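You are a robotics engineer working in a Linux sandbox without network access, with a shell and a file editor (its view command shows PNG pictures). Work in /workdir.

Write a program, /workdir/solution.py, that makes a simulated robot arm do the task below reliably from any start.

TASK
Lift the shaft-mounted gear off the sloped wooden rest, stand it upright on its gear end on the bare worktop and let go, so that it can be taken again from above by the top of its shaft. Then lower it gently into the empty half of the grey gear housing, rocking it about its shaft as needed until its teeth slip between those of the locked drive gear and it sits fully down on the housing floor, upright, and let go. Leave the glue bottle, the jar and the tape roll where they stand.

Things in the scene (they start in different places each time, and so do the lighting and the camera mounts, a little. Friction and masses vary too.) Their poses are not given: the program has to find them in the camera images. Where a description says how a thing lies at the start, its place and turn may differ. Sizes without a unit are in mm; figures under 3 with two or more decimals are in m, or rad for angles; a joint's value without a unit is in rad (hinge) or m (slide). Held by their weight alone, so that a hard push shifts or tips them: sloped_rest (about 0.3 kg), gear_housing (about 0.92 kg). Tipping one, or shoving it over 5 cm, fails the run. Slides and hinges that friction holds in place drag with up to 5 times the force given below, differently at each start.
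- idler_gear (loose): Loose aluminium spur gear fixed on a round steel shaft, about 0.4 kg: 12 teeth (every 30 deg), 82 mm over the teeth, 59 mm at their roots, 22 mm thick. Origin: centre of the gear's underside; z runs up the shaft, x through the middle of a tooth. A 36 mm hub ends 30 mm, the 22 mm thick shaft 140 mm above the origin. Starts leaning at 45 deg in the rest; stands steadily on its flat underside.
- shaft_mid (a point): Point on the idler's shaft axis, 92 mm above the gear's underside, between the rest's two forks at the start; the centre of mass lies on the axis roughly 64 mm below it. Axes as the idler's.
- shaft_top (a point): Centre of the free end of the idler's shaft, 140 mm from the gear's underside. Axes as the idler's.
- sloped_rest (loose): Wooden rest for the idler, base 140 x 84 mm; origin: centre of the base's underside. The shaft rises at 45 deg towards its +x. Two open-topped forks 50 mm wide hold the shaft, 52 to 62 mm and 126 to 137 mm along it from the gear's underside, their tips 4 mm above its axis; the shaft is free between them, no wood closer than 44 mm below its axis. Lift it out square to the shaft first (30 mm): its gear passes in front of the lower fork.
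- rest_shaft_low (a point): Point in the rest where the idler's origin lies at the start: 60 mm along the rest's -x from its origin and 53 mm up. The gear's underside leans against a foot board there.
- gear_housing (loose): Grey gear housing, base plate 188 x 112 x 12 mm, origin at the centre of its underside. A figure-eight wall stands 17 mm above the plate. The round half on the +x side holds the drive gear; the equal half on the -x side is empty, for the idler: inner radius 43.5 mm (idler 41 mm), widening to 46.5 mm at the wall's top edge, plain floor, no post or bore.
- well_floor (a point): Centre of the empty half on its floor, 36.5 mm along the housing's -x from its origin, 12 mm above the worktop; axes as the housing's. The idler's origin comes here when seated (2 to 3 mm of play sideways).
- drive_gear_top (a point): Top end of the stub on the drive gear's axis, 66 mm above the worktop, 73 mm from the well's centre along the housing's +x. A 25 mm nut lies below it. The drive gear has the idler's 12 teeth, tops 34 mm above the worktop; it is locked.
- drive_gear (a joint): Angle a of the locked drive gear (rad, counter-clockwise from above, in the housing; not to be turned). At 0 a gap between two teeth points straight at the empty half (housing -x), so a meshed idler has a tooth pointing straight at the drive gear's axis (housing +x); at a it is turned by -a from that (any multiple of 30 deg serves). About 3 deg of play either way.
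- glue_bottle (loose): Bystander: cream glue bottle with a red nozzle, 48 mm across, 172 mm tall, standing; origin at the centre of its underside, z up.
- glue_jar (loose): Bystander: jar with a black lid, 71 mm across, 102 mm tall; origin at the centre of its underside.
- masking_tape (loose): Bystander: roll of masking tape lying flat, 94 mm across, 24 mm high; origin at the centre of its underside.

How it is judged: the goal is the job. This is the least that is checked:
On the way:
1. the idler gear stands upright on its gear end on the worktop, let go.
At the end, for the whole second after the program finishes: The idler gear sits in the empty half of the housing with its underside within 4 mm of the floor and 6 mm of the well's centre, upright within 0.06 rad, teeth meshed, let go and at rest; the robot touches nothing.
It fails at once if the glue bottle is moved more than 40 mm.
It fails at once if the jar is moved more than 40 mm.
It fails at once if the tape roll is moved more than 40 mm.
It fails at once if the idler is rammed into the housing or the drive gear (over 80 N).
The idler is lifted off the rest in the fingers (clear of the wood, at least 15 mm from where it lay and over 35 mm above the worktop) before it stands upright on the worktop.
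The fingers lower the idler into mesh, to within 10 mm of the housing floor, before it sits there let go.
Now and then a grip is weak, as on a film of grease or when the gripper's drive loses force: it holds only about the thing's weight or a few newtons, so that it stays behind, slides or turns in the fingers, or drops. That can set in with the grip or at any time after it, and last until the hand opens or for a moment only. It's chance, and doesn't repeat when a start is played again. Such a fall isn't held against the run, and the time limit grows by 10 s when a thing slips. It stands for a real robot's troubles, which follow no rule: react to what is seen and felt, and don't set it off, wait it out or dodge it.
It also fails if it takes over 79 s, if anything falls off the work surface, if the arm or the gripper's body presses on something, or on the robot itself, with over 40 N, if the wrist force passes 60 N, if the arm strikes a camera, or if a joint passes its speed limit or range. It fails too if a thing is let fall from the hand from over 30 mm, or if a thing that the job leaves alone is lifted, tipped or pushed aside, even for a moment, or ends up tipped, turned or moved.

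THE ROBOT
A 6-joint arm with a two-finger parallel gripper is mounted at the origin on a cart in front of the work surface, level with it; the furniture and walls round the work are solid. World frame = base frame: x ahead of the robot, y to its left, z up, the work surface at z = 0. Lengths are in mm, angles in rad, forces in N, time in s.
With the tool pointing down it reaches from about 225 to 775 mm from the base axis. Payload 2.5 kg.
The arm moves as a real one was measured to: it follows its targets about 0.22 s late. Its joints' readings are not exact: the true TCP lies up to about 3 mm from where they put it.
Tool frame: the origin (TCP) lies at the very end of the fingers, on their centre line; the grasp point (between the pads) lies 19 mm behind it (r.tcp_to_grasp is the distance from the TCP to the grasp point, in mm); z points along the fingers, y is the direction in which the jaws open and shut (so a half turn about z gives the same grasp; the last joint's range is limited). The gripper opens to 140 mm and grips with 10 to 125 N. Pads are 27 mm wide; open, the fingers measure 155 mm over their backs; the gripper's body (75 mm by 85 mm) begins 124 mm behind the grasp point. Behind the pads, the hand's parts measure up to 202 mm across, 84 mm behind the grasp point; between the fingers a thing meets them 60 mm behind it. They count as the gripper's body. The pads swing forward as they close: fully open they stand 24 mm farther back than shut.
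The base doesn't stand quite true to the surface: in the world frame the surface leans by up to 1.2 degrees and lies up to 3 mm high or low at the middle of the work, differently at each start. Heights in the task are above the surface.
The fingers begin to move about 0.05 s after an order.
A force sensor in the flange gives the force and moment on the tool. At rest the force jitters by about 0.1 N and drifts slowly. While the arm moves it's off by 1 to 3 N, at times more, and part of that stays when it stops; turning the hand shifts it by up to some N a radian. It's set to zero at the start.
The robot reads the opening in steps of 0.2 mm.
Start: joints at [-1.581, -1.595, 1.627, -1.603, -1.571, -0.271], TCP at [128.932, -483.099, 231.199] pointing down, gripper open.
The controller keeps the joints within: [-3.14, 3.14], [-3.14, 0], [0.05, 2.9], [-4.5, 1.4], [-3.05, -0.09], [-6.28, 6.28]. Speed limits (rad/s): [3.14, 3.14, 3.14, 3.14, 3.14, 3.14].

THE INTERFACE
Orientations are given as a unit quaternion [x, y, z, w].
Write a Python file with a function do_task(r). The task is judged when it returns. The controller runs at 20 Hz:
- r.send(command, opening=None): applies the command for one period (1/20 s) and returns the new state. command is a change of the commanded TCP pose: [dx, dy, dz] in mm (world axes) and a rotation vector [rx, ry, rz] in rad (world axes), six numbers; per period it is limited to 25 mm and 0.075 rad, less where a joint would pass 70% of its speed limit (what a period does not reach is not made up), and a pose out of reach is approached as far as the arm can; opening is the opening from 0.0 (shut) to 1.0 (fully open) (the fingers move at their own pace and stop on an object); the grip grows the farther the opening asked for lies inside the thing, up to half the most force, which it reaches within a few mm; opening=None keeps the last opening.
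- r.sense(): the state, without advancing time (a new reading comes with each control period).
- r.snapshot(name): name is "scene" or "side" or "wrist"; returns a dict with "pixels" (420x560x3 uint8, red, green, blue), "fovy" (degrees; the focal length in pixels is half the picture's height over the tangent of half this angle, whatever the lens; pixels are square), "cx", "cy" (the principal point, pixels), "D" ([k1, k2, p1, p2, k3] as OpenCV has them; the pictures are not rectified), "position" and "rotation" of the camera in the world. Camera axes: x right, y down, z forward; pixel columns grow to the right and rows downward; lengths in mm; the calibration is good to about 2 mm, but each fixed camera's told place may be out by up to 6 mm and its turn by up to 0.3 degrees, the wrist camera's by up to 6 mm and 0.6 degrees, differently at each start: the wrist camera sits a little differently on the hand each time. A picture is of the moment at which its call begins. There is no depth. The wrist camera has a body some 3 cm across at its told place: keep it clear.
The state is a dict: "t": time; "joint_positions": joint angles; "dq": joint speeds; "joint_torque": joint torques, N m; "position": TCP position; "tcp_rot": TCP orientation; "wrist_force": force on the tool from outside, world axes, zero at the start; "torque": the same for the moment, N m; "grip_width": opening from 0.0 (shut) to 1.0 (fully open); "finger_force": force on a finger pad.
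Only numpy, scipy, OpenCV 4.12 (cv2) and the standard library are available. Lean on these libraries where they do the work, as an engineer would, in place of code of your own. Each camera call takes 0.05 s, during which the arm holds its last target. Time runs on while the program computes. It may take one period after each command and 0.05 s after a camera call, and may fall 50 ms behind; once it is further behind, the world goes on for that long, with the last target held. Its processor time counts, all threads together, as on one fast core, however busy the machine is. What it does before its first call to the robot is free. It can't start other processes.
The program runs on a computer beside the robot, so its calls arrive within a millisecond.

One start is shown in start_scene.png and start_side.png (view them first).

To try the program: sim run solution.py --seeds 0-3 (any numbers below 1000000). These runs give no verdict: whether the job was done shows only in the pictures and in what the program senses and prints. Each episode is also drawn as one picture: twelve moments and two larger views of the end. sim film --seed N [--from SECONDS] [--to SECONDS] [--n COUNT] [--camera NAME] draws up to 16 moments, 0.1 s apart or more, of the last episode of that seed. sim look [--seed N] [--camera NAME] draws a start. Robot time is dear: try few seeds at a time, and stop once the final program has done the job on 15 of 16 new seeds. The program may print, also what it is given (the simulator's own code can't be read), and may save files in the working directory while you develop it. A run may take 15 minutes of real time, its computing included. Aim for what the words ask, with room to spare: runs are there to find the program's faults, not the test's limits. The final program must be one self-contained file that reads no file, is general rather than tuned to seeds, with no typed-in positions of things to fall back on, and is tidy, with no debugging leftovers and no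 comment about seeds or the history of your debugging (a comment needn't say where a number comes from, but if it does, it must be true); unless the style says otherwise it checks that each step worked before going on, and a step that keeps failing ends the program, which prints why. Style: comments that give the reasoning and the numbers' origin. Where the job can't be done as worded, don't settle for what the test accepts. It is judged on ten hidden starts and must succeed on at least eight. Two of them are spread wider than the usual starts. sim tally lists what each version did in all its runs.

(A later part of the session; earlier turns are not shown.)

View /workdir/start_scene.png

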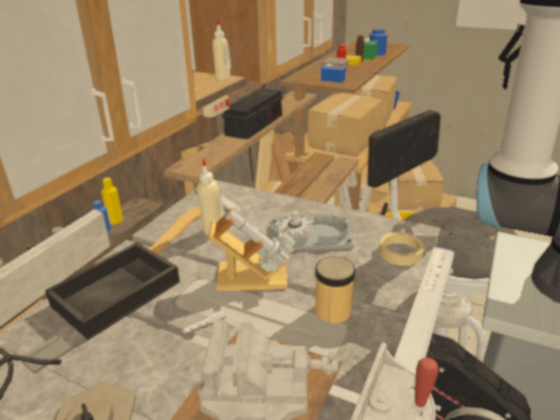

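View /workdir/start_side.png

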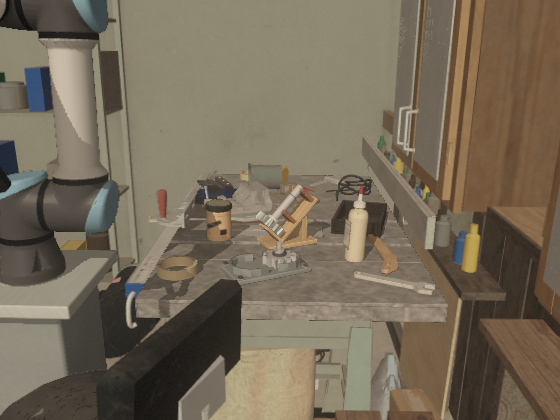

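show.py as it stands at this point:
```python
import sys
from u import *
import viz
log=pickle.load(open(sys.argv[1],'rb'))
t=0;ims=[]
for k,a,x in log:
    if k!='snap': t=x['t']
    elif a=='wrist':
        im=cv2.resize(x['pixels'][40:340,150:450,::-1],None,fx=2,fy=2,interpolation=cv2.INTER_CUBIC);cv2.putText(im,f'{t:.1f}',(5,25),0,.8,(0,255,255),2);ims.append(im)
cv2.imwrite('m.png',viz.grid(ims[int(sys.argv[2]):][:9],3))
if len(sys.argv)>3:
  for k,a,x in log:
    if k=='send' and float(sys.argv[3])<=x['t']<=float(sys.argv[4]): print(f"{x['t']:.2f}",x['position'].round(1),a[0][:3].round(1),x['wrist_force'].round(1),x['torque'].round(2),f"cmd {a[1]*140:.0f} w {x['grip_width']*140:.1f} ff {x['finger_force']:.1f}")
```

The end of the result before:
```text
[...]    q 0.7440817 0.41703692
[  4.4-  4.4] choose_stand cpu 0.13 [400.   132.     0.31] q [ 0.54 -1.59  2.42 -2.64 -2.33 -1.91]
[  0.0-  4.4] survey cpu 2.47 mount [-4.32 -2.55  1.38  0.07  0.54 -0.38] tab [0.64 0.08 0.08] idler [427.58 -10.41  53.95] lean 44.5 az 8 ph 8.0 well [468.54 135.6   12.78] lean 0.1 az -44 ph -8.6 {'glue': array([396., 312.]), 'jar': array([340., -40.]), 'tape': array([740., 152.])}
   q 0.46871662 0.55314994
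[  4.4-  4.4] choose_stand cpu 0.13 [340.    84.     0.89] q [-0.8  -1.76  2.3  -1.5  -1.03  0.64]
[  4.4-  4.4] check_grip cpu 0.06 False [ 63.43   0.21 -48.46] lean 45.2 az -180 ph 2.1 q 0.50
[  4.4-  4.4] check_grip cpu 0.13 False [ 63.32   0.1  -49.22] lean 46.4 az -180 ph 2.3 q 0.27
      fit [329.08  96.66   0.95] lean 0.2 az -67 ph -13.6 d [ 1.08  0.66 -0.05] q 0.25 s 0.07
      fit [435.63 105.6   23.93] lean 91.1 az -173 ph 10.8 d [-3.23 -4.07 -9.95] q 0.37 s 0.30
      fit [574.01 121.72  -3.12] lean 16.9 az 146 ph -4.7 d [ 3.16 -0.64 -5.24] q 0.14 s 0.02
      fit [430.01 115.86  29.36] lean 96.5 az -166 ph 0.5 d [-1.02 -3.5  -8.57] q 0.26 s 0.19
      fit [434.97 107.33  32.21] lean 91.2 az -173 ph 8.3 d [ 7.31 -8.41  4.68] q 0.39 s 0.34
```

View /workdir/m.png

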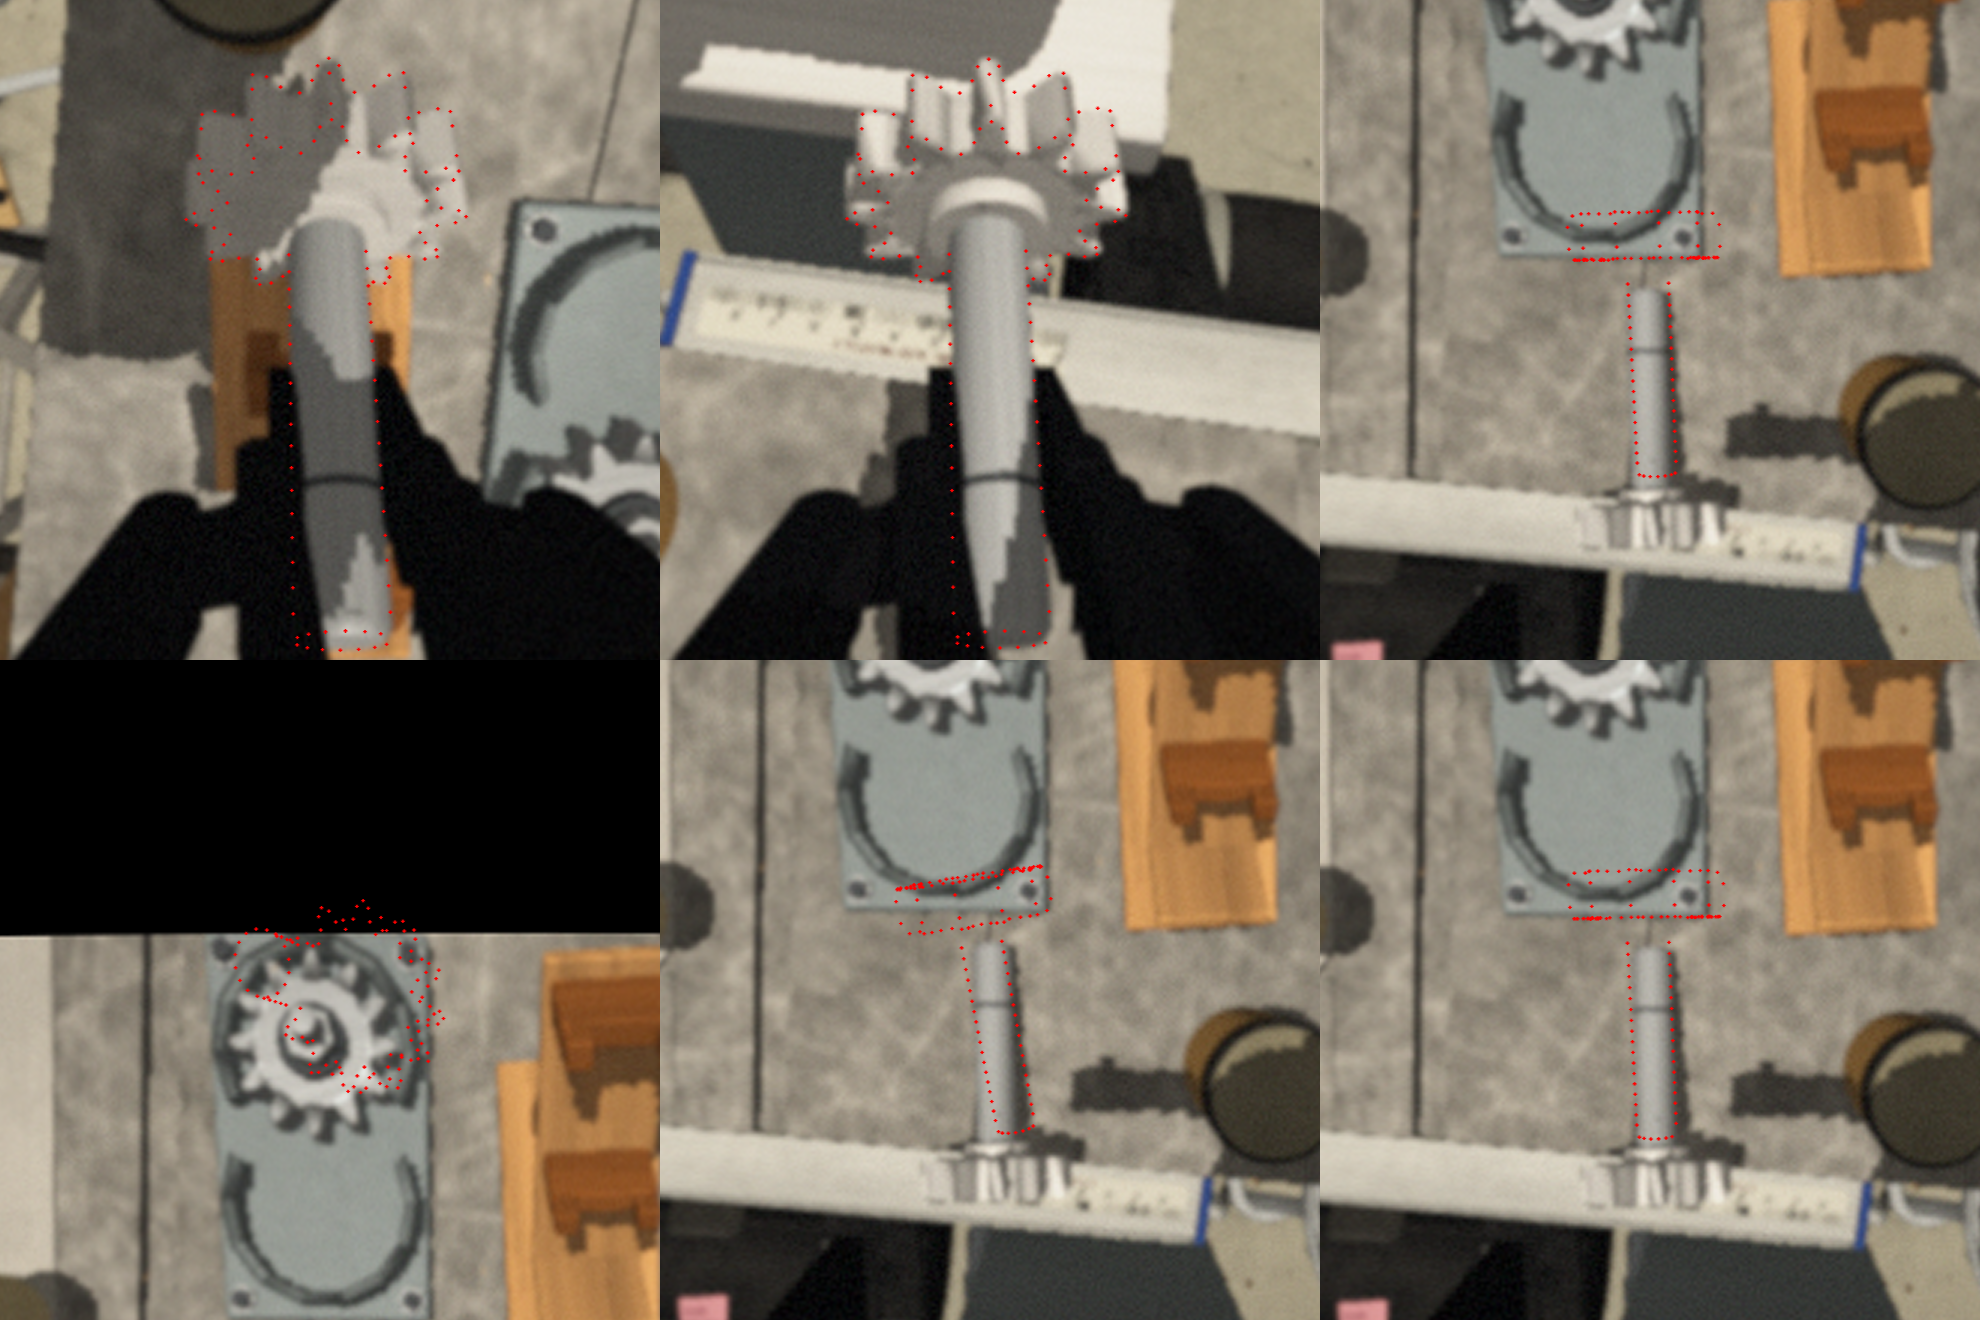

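```bash
cd /workdir; sim run dev.py --seeds 0,8
```

```text
seed 0: ran (43.3 s, 2.5 s of it while the program computed)
  peaks (forces smoothed over 0.04 s; joint_speed as a share of its limit): {'wrist_N': 8.11, 'joint_speed': 0.59}
  printed:
    [  0.0-  5.7] survey cpu 2.58 mount [-4.16 -2.65  1.3   0.06  0.52 -0.37] tab [0.63 0.14 0.03] idler [427.38 -10.56  53.64] lean 44.6 az 8 ph 7.7 well [468.54 135.6   12.7 ] lean 0.1 az -76 ph -8.4 {'glue': array([396., 312.]), 'jar': array([340., -40.]), 'tape': array([740., 152.])}
          fit [429.18 -10.22  55.29] lean 44.6 az 8 ph 9.9 d [1.8  0.35 1.65] q 0.62 s 0.37
    [  5.7- 10.0] take cpu 0.27 [ 63.77  -0.   -47.88] lean 45.0 az -180 ph 2.2 w 19.0 ff 61
    [ 11.3- 11.3] check_grip cpu 0.09 False [ 64.01   0.5  -49.35] lean 44.1 az -180 ph 1.3 q 0.28
    [ 11.3- 11.3] choose_stand cpu 0.31 [340.    96.     0.68] q [-0.77 -1.79  2.31 -1.52 -1.02  0.68]
    [ 13.9- 13.9] check_grip cpu 0.12 True [ 47.25  -0.4  -96.99] lean 24.8 az -179 ph -2.7 q 0.44
    the idler has moved in the fingers
    [ 13.9- 13.9] choose_stand cpu 0.35 [340.    96.     0.68] q [-0.54 -1.95  2.25 -1.64 -1.2   1.03]
    [ 15.2- 15.2] check_grip cpu 0.06 False [ 47.56  -0.36 -95.62] lean 24.6 az -179 ph -3.4 q 0.41
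    [ 16.0- 17.4] lower cpu 0.06 False F [ 0.55 -0.9   0.16] z 101.3
    [ 11.0- 18.2] stand cpu 1.43 
          fit [341.82  93.76   0.58] lean 0.8 az 14 ph -13.0 d [ 1.82 -2.24 -0.1 ] q 0.17 s 0.09
    20.1 s: the idler is not where it was expected
          fit [431.3   -7.2   64.87] lean 40.9 az 7 ph 6.7 d [ 3.93  3.36 11.51] q 0.04 s 0.03
          fit [337.99  71.44   4.77] lean 0.5 az -121 ph -0.8 d [ 1.98 -0.54 -4.85] q 0.64 s 0.41
          fit [336.18  70.75  21.84] lean 2.3 az 9 ph -0.3 d [-7.84 -1.17 -7.77] q 0.43 s 0.22
          fit [337.95  71.39   4.64] lean 0.5 az -119 ph -0.8 d [ 1.94 -0.59 -2.98] q 0.63 s 0.41
          fit [337.81  71.35   4.44] lean 0.5 az -115 ph -0.7 d [ 5.82 -0.69 16.82] q 0.64 s 0.41
          fit [473.21 131.95  15.37] lean 2.0 az 178 ph -1.5 d [ 4.68 -3.45  2.67] q 0.01 s 0.01
          fit [337.91  71.42   4.54] lean 0.6 az -118 ph -0.8 d [0.1  0.08 0.1 ] q 0.63 s 0.41
    [ 20.1- 25.7] locate cpu 5.90 [337.81  71.35   4.44] lean 0.5 az -115 ph -0.7
          fit [337.3   70.73   2.46] lean 1.2 az -24 ph -0.6 d [-0.51 -0.61 -1.99] q 0.80 s 0.55
    [ 25.7- 32.8] take cpu 0.33 [ -0.21  -0.   -91.46] lean 0.0 az -0 ph -5.9 w 19.9 ff 61
    [ 33.8- 33.8] check_grip cpu 0.05 False [ -0.04  -0.06 -91.79] lean 0.3 az 159 ph -6.0 q 0.64
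    [ 35.2- 35.2] check_grip cpu 0.09 False [  0.19  -0.09 -90.4 ] lean 0.3 az 24 ph -5.9 q 0.50
    [ 36.6- 38.8] lower cpu 0.08 True F [ 1.79 -0.82 12.02] z 107.2
    stopped 4.1 mm above the floor; rocking
    [ 40.5- 40.6] lower cpu 0.01 True F [ 0.57 -0.38 11.23] z 107.0
    [ 36.5- 40.6] mesh cpu 0.15 drive 0.57 [ 0.65 -0.84  3.91] lean 0.1 az 160 ph -0.9 well [468.46 134.59  12.7 ] lean 0.1 az -76 ph -8.3
          fit [466.66 134.81  16.92] lean 1.5 az -25 ph -8.1 d [-1.8   0.22  4.22] q 0.53 s 0.57
    [ 41.6- 42.0] seated cpu 0.07 True
    the idler sits in mesh
    d/run_598035.pkl
seed 8: ran (30.56 s, 0.81 s of it while the program computed)
  peaks (forces smoothed over 0.04 s; joint_speed as a share of its limit): {'wrist_N': 11.96, 'joint_speed': 0.6}
  printed:
    [  0.0-  5.7] survey cpu 2.52 mount [-0.9   0.17  0.39  0.12  0.06 -0.78] tab [0.11 0.28 0.34] idler [539.99 263.26  54.16] lean 44.5 az -8 ph -7.8 well [578.15  16.18  11.43] lean 0.4 az -40 ph -5.4 {'glue': array([404., 316.]), 'jar': array([768., 144.]), 'tape': array([360., -12.])}
          fit [539.23 261.48  54.48] lean 46.0 az -8 ph -7.8 d [-0.77 -1.78  0.32] q 0.70 s 0.43
    [  5.7- 10.2] take cpu 0.26 [ 63.79  -0.   -47.87] lean 45.0 az -180 ph -0.1 w 19.2 ff 61
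    [ 11.5- 11.5] check_grip cpu 0.08 False [ 63.03   1.09 -49.49] lean 45.0 az 180 ph -0.6 q 0.58
    [ 11.5- 11.5] choose_stand cpu 0.12 [484.   144.     0.63] q [ 0.37 -1.49  2.42 -3.08 -2.13 -2.45]
    [ 13.5- 13.5] check_grip cpu 0.08 False [ 63.49   1.43 -46.79] lean 44.4 az -180 ph -1.3 q 0.85
    [ 14.3- 15.0] lower cpu 0.03 True F [-5.33 -0.11 10.72] z 79.6
    [ 11.2- 15.8] stand cpu 0.62 
          fit [482.95 145.26   0.78] lean 1.3 az 24 ph 1.5 d [-1.05  1.26  0.16] q 0.99 s 0.67
    [ 15.8- 21.7] take cpu 0.41 [ -0.2   -0.   -91.45] lean 0.0 az -0 ph -14.0 w 19.7 ff 61
    [ 22.8- 22.8] check_grip cpu 0.10 False [  0.12   0.73 -90.58] lean 0.1 az 114 ph -14.1 q 0.78
    [ 24.3- 24.3] check_grip cpu 0.09 False [  0.25   0.74 -90.23] lean 0.2 az 80 ph -14.0 q 0.54
    [ 25.6- 27.9] lower cpu 0.09 True F [-1.12  1.6  16.07] z 104.0
    [ 25.5- 27.9] mesh cpu 0.10 drive 0.71 [ 0.48 -0.26  2.34] lean 0.1 az 158 ph 0.0 well [578.44  16.19  11.43] lean 0.4 az -40 ph -4.3
          fit [578.52  15.99  14.27] lean 1.3 az 55 ph -5.0 d [ 0.09 -0.2   2.84] q 0.50 s 0.50
    [ 28.9- 29.2] seated cpu 0.12 True
    the idler sits in mesh
    d/run_598039.pkl
seed 0 drawn, picture: /workdir/pics/film_11_0.png
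seed 8 drawn, picture: /workdir/pics/film_11_8.png
2 run
```

```bash
cd /workdir; python3 show.py d/run_598035.pkl 4 11.3 18 | awk 'NR%3==0';python3 show.py d/run_598035.pkl 4 38 41.3; python3 show.py d/run_598035.pkl 4
```

View /workdir/m.png

View /workdir/pics/film_11_0.png

```text
11.58 [470.7  -4.6 149.2] [0.  0.  3.6] [ 4.6 -8.  -6. ] [-0.2  -0.3   0.04] cmd 0 w 18.3 ff 63.4
11.73 [470.6  -4.5 154. ] [0.  0.  8.9] [ 5.5 -8.6 -6.2] [-0.23 -0.33  0.06] cmd 0 w 18.3 ff 63.4
11.88 [469.5  -3.3 166.9] [-4.5  3.8 -1.3] [ 6.  -9.2 -4.7] [-0.33 -0.52  0.07] cmd 0 w 18.3 ff 63.4
12.03 [460.7   4.  172.5] [-4.5  3.8  0.8] [ 5.6 -8.2 -4.7] [-0.27 -0.19  0.03] cmd 0 w 18.3 ff 63.3
12.18 [448.1  14.2 173.3] [-4.5  3.8  4.2] [ 5.9 -6.6 -3.9] [-0.35  0.09  0.01] cmd 0 w 18.3 ff 63.3
12.33 [434.5  25.3 175.7] [-4.5  3.8 -0.2] [ 5.5 -5.3 -2.5] [-0.49  0.33 -0.01] cmd 0 w 18.3 ff 63.3
12.48 [420.7  36.7 177.4] [-4.5  3.8  0.3] [ 4.8 -4.1 -2.8] [-0.71  0.5  -0.02] cmd 0 w 18.3 ff 63.3
12.63 [407.   48.1 179.2] [-4.5  3.8  0.3] [ 3.9 -3.7 -2.1] [-0.97  0.64 -0.04] cmd 0 w 18.3 ff 63.3
12.78 [393.6  59.5 180.9] [-4.5  3.8 -0.5] [ 3.5 -3.4 -2.1] [-1.26  0.65 -0.05] cmd 0 w 18.3 ff 63.3
12.93 [380.5  71.  181.5] [-3.3  2.9 -5.6] [ 3.6 -3.2 -1.5] [-1.52  0.62 -0.05] cmd 0 w 18.3 ff 63.4
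13.08 [369.3  81.2 174.5] [-2.5  2.1 -8.3] [ 4.1 -2.4  0.2] [-1.73  0.5  -0.04] cmd 0 w 18.3 ff 63.4
13.23 [360.8  88.9 156.5] [-2.5  2.1 -8.3] [ 2.7 -2.  -1. ] [-1.97  0.39 -0.04] cmd 0 w 18.3 ff 63.4
13.38 [353.3  95.6 133.7] [-2.   1.7 -6.6] [ 2.6 -2.  -1.2] [-2.18  0.27 -0.07] cmd 0 w 18.3 ff 63.4
13.53 [346.4 101.6 111.7] [-0.5  0.4 -1.7] [ 1.9 -0.7 -2.2] [-2.4   0.14 -0.07] cmd 0 w 18.3 ff 63.4
13.68 [342.1 105.4  98.6] [0. 0. 0.] [ 2.2 -1.5 -1.1] [-2.47  0.07 -0.04] cmd 0 w 18.3 ff 63.4
13.83 [340.5 106.8  94.1] [0. 0. 0.] [ 1.3 -2.  -0.6] [-2.43  0.01 -0.04] cmd 0 w 18.3 ff 63.4
14.14 [340.  107.3  92.6] [0.  0.  1.7] [ 1.6 -1.5 -0.6] [-2.42  0.01 -0.06] cmd 0 w 18.3 ff 63.4
14.29 [339.9 107.3  94.7] [0.  0.  6.8] [ 1.6 -1.3 -1.5] [-2.53  0.   -0.06] cmd 0 w 18.3 ff 63.4
14.44 [340.  107.2 106.3] [ 0.1 -1.1  3.3] [ 1.6 -1.4 -2.8] [-2.5   0.03 -0.04] cmd 0 w 18.3 ff 63.4
14.59 [340.3 105.8 120.7] [ 0.2 -1.4 -1.2] [ 1.8 -1.9 -1.3] [-2.28  0.   -0.05] cmd 0 w 18.3 ff 63.4
14.74 [339.5 103.1 123.9] [ 0.1 -0.9 -1.2] [ 1.6 -1.5 -1.7] [-1.95 -0.03 -0.04] cmd 0 w 18.3 ff 63.4
14.89 [339.6 100.3 122.5] [0. 0. 0.] [ 1.6 -0.5 -1.7] [-1.56 -0.06 -0.03] cmd 0 w 18.3 ff 63.4
15.04 [340.4  98.8 121. ] [0. 0. 0.] [ 1.1 -0.4 -2.3] [-1.43 -0.05 -0.02] cmd 0 w 18.3 ff 63.4
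15.19 [340.8  98.2 120.5] [0. 0. 0.] [ 1.5 -0.3 -2.1] [-1.39 -0.03 -0.02] cmd 0 w 18.3 ff 63.4
15.39 [340.9  98.  120.3] [-0.   0.1 -0.7] [ 1.3 -0.9 -2.2] [-1.39 -0.04 -0.02] cmd 0 w 18.3 ff 63.4
15.54 [341.   98.1 119.3] [-0.   0.2 -1.4] [ 1.3 -1.1 -2.1] [-1.38 -0.03 -0.03] cmd 0 w 18.3 ff 63.4
15.69 [340.9  98.6 116.6] [-0.   0.1 -0.4] [ 2.  -0.7 -2.4] [-1.36 -0.05 -0.02] cmd 0 w 18.3 ff 63.4
15.84 [340.8  99.  114.3] [0. 0. 0.] [ 1.5 -0.4 -2.4] [-1.36 -0.04 -0.02] cmd 0 w 18.3 ff 63.4
15.99 [340.8  99.1 113.5] [0. 0. 0.] [ 1.3 -0.4 -2. ] [-1.36 -0.05 -0.01] cmd 0 w 18.3 ff 63.4
16.14 [340.9  99.2 113.1] [ 0.   0.  -0.5] [ 1.6 -0.4 -2. ] [-1.36 -0.04 -0.03] cmd 0 w 18.3 ff 63.4
16.29 [340.9  99.2 112.1] [ 0.   0.  -0.5] [ 1.4 -0.7 -1.9] [-1.35 -0.04 -0.02] cmd 0 w 18.3 ff 63.4
16.44 [340.9  99.2 110.7] [ 0.   0.  -0.5] [ 1.2 -0.9 -2.1] [-1.37 -0.02 -0.02] cmd 0 w 18.3 ff 63.4
16.59 [340.8  99.2 109.2] [ 0.   0.  -0.5] [ 1.5 -0.7 -2.3] [-1.35 -0.06 -0.03] cmd 0 w 18.3 ff 63.4
16.74 [340.8  99.2 107.8] [ 0.   0.  -0.5] [ 1.5 -0.5 -2.1] [-1.36 -0.04 -0.02] cmd 0 w 18.3 ff 63.4
16.89 [340.8  99.2 106.3] [ 0.   0.  -0.5] [ 2.1 -1.  -2.1] [-1.38 -0.07 -0.03] cmd 0 w 18.3 ff 63.4
17.04 [340.8  99.2 104.8] [ 0.   0.  -0.5] [ 1.4 -1.1 -1.5] [-1.37 -0.04 -0.03] cmd 0 w 18.3 ff 63.4
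17.19 [340.8  99.2 103.3] [ 0.   0.  -0.5] [ 1.7 -0.7 -1.9] [-1.36 -0.06 -0.  ] cmd 0 w 18.3 ff 63.4
17.34 [340.8  99.2 101.8] [ 0.   0.  -0.5] [ 1.7 -0.9 -2.2] [-1.37 -0.05 -0.03] cmd 0 w 18.3 ff 63.4
17.49 [341.   99.2 100.4] [0. 0. 0.] [ 1.4 -1.3  2.4] [-0.81 -0.05 -0.02] cmd 60 w 28.2 ff 0.0
17.64 [341.1  99.2  99.7] [0. 0. 0.] [ 1.5 -1.2  2.2] [-0.84 -0.03 -0.02] cmd 60 w 59.7 ff 0.0
17.79 [341.1  99.1  99.6] [-0.  -1.2  2.6] [ 1.1 -1.   2. ] [-0.8  -0.03 -0.03] cmd 60 w 59.9 ff 0.0
17.94 [341.   97.5 103. ] [-0.1 -3.   6.5] [ 1.7 -0.1  2. ] [-0.79 -0.06 -0.02] cmd 60 w 59.9 ff 0.0
38.00 [467.6 134.2 115.4] [ 0.   0.  -0.6] [-6.8 -2.9 -4.5] [-0.09  0.25  0.05] cmd 0 w 19.7 ff 60.9
38.05 [467.6 134.2 114.8] [ 0.   0.  -0.6] [-7.2 -3.2 -4.5] [-0.09  0.26  0.06] cmd 0 w 19.7 ff 60.9
38.10 [467.6 134.2 114.2] [ 0.   0.  -0.6] [-6.9 -3.2 -3.8] [-0.1   0.25  0.05] cmd 0 w 19.7 ff 60.9
38.15 [467.6 134.2 113.6] [ 0.   0.  -0.6] [-7.  -3.4 -4.5] [-0.1   0.25  0.04] cmd 0 w 19.7 ff 60.9
38.20 [467.6 134.2 113. ] [ 0.   0.  -0.6] [-6.7 -3.6 -3.9] [-0.1   0.25  0.05] cmd 0 w 19.7 ff 60.9
38.25 [467.6 134.2 112.4] [ 0.   0.  -0.6] [-6.9 -3.6 -4.4] [-0.1   0.24  0.06] cmd 0 w 19.7 ff 60.9
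38.30 [467.6 134.2 111.8] [ 0.   0.  -0.6] [-6.4 -3.1 -4.7] [-0.09  0.24  0.07] cmd 0 w 19.7 ff 60.9
38.35 [467.6 134.2 111.2] [ 0.   0.  -0.6] [-6.5 -3.1 -4.1] [-0.08  0.23  0.06] cmd 0 w 19.7 ff 60.9
38.40 [467.6 134.2 110.6] [ 0.   0.  -0.6] [-6.8 -3.5 -4.1] [-0.09  0.24  0.05] cmd 0 w 19.7 ff 60.9
38.45 [467.6 134.2 110. ] [ 0.   0.  -0.6] [-6.7 -3.1 -4.5] [-0.11  0.24  0.04] cmd 0 w 19.7 ff 60.9
38.50 [467.6 134.2 109.4] [ 0.   0.  -0.6] [-6.7 -3.1 -4.3] [-0.1   0.25  0.05] cmd 0 w 19.7 ff 60.9
38.55 [467.6 134.2 108.8] [ 0.   0.  -0.6] [-6.8 -2.9 -4.3] [-0.09  0.24  0.05] cmd 0 w 19.7 ff 60.9
38.60 [467.6 134.2 108.2] [ 0.   0.  -0.6] [-7.1 -3.  -4.7] [-0.09  0.26  0.06] cmd 0 w 19.7 ff 60.9
38.65 [467.7 134.2 107.6] [ 0.   0.  -0.6] [-6.2 -3.1  0.8] [-0.14  0.11  0.06] cmd 0 w 19.7 ff 61.5
38.70 [468.1 134.2 107.4] [ 0.   0.  -0.6] [-5.6 -3.7  4.7] [-0.28 -0.04  0.07] cmd 0 w 19.7 ff 61.9
38.75 [468.5 134.1 107.2] [ 0.2 -0.   2.5] [-5.  -3.7  8. ] [-0.33 -0.23  0.1 ] cmd 0 w 19.7 ff 62.3
38.80 [468.7 134.1 107.1] [ 0.  -0.   0.1] [-5.1 -4.1  8.4] [-0.34 -0.23  0.1 ] cmd 0 w 19.7 ff 62.5
38.85 [468.6 134.1 107.1] [ 0.  -0.   0.1] [-5.3 -4.1  4.6] [-0.29 -0.22  0.06] cmd 0 w 19.7 ff 62.1
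38.90 [468.5 134.1 107.2] [ 0.  -0.   0.1] [-5.2 -3.7  1.8] [-0.22 -0.29  0.03] cmd 0 w 19.7 ff 61.8
38.95 [468.4 134.1 107.3] [ 0. -0.  0.] [-5.2 -2.7 -0.4] [-0.08 -0.23  0.04] cmd 0 w 19.7 ff 61.5
39.00 [468.3 134.2 107.3] [ 0. -0. -0.] [-6.2 -2.8 -1.4] [ 0.05 -0.12  0.03] cmd 0 w 19.7 ff 61.3
39.05 [468.2 134.2 107.4] [ 0. -0. -0.] [-6.2 -2.3 -2.1] [ 0.21 -0.05  0.03] cmd 0 w 19.7 ff 61.1
39.10 [468.1 134.2 107.4] [ 0.   0.  -0.1] [-6.9 -2.  -2.8] [0.17 0.06 0.05] cmd 0 w 19.7 ff 61.0
39.15 [468.1 134.2 107.4] [-0.   0.  -0.1] [-6.8 -2.  -3.5] [0.18 0.09 0.03] cmd 0 w 19.7 ff 61.0
39.20 [468.1 134.2 107.4] [-0.   0.  -0.1] [-7.3 -2.5 -3.6] [0.21 0.12 0.04] cmd 0 w 19.7 ff 61.0
39.25 [468.1 134.2 107.4] [-0.   0.  -0.1] [-7.2 -2.6 -2.9] [0.25 0.14 0.04] cmd 0 w 19.7 ff 61.0
39.30 [468.1 134.2 107.4] [-0.   0.  -0.1] [-7.1 -3.4 -2.2] [ 0.03  0.17 -0.  ] cmd 0 w 19.7 ff 61.1
39.35 [468.2 134.1 107.4] [-0.  -0.  -0.1] [-7.2 -3.1 -1.5] [ 0.05  0.19 -0.02] cmd 0 w 19.7 ff 61.1
39.40 [468.2 134.2 107.3] [-0.   0.  -0.1] [-6.9 -3.4 -0.8] [0.03 0.2  0.  ] cmd 0 w 19.7 ff 61.1
39.45 [468.2 134.2 107.3] [-0. -0. -0.] [-7.1 -3.4 -0.3] [0.02 0.18 0.04] cmd 0 w 19.7 ff 61.2
39.50 [468.3 134.1 107.3] [-0. -0. -0.] [-7.3 -3.4  0.3] [-0.12  0.23  0.08] cmd 0 w 19.7 ff 61.2
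39.55 [468.3 134.1 107.3] [-0. -0. -0.] [-6.8 -3.8  0.3] [-0.26  0.25  0.09] cmd 0 w 19.7 ff 61.3
39.60 [468.3 134.  107.3] [-0. -0. -0.] [-6.9 -4.   1.1] [-0.44  0.26  0.09] cmd 0 w 19.7 ff 61.3
39.65 [468.3 134.  107.3] [-0. -0.  0.] [-7.  -4.3  1.3] [-0.52  0.27  0.12] cmd 0 w 19.7 ff 61.3
39.70 [468.3 134.  107.3] [-0. -0.  0.] [-6.3 -4.7  1.4] [-0.56  0.19  0.17] cmd 0 w 19.7 ff 61.4
39.75 [468.4 133.9 107.3] [ 0. -0.  0.] [-6.6 -4.9  1.2] [-0.58  0.16  0.16] cmd 0 w 19.7 ff 61.5
39.80 [468.4 133.9 107.2] [ 0. -0.  0.] [-7.2 -4.6  1. ] [-0.59  0.18  0.19] cmd 0 w 19.7 ff 61.5
39.85 [468.3 133.9 107.2] [-0. -0.  0.] [-6.7 -4.5  1.5] [-0.58  0.23  0.18] cmd 0 w 19.7 ff 61.6
39.90 [468.3 133.9 107.2] [ 0. -0.  0.] [-6.2 -4.3  1.4] [-0.59  0.21  0.19] cmd 0 w 19.7 ff 61.6
39.95 [468.3 133.9 107.2] [ 0. -0.  0.] [-6.4 -4.2  0.9] [-0.62  0.15  0.2 ] cmd 0 w 19.7 ff 61.7
40.00 [468.4 133.8 107.3] [ 0. -0. -0.] [-6.2 -4.   0.9] [-0.64  0.14  0.19] cmd 0 w 19.7 ff 61.8
40.05 [468.4 133.8 107.3] [ 0. -0. -0.] [-6.8 -3.8  0.9] [-0.62  0.16  0.18] cmd 0 w 19.7 ff 61.9
40.10 [468.4 133.8 107.3] [-0. -0. -0.] [-7.  -4.4  0.9] [-0.62  0.18  0.18] cmd 0 w 19.7 ff 61.9
40.15 [468.4 133.7 107.3] [-0. -0. -0.] [-6.8 -4.1  0.8] [-0.61  0.19  0.18] cmd 0 w 19.7 ff 62.0
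40.20 [468.4 133.7 107.2] [-0. -0. -0.] [-6.4 -3.9  1.2] [-0.6   0.21  0.18] cmd 0 w 19.7 ff 62.0
40.25 [468.4 133.7 107.3] [ 0. -0.  0.] [-6.5 -4.2  1. ] [-0.59  0.2   0.18] cmd 0 w 19.7 ff 62.0
40.30 [468.4 133.7 107.3] [ 0. -0.  0.] [-6.7 -3.7  1. ] [-0.54  0.17  0.12] cmd 0 w 19.7 ff 62.0
40.35 [468.4 133.7 107.2] [ 0. -0.  0.] [-6.1 -3.8  0.8] [-0.43  0.11  0.04] cmd 0 w 19.7 ff 61.9
40.40 [468.4 133.7 107.2] [ 0. -0. -0.] [-6.  -3.1  0.6] [-0.21 -0.04  0.03] cmd 0 w 19.7 ff 61.8
40.45 [468.4 133.8 107.2] [ 0. -0. -0.] [-5.9 -2.6  0.1] [-0.01 -0.11  0.02] cmd 0 w 19.7 ff 61.8
40.50 [468.4 133.8 107.2] [ 0.   0.  -0.6] [-5.7 -2.6  0.2] [ 0.12 -0.15  0.01] cmd 0 w 19.7 ff 61.7
40.55 [468.5 133.8 107.2] [ 0.   0.  -0.6] [-5.2 -2.2  1. ] [ 0.25 -0.18 -0.01] cmd 0 w 19.7 ff 61.8
40.60 [468.6 133.8 107.1] [ 0.   0.  -0.6] [-5.7 -2.   3.2] [ 0.18 -0.08  0.  ] cmd 0 w 19.7 ff 62.0
40.65 [468.7 133.8 107. ] [0.3 0.1 1.8] [-6.2 -3.3  7.2] [-0.01  0.04  0.03] cmd 0 w 19.7 ff 62.3
40.70 [468.8 133.7 106.9] [0. 0. 0.] [-6.4 -3.4  7.3] [-0.01  0.16  0.06] cmd 60 w 19.7 ff 62.3
40.75 [468.5 133.7 106.7] [0. 0. 0.] [-7.1 -2.9  0.1] [-0.08  0.28  0.06] cmd 60 w 29.6 ff 0.0
40.80 [468.4 133.8 106.7] [0. 0. 0.] [-7.1 -2.8  0.1] [-0.09  0.26  0.05] cmd 60 w 42.0 ff 0.0
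40.85 [468.5 133.8 106.8] [0. 0. 0.] [-7.3 -2.6  0.1] [-0.1   0.27  0.06] cmd 60 w 54.7 ff 0.0
40.90 [468.5 133.8 106.9] [0. 0. 0.] [-7.  -2.8  0.4] [-0.09  0.26  0.06] cmd 60 w 59.9 ff 0.0
40.95 [468.5 133.8 107. ] [0. 0. 0.] [-7.5 -2.9  0.1] [-0.1   0.27  0.06] cmd 60 w 59.9 ff 0.0
41.00 [468.5 133.8 107. ] [0.  0.  1.4] [-7.3 -2.7  0.1] [-0.1   0.26  0.06] cmd 60 w 59.9 ff 0.0
41.05 [468.5 133.8 107.1] [0.  0.  2.8] [-7.1 -2.9 -0.1] [-0.1   0.27  0.06] cmd 60 w 59.9 ff 0.0
41.10 [468.5 133.8 107.7] [0.  0.  4.2] [-7.2 -2.9 -0.1] [-0.11  0.26  0.06] cmd 60 w 59.9 ff 0.0
41.15 [468.4 133.8 108.8] [0.  0.  5.6] [-7.1 -2.8 -0.4] [-0.12  0.25  0.04] cmd 60 w 59.9 ff 0.0
41.20 [468.4 133.8 110.9] [0. 0. 7.] [-7.1 -2.8 -1. ] [-0.12  0.25  0.06] cmd 60 w 59.9 ff 0.0
41.25 [468.4 133.8 114.1] [0. 0. 7.] [-6.9 -3.2 -1.5] [-0.12  0.25  0.05] cmd 60 w 59.9 ff 0.0
41.30 [468.5 133.8 118.4] [0. 0. 7.] [-6.3 -3.1 -1.4] [-0.13  0.25  0.05] cmd 60 w 59.9 ff 0.0
```

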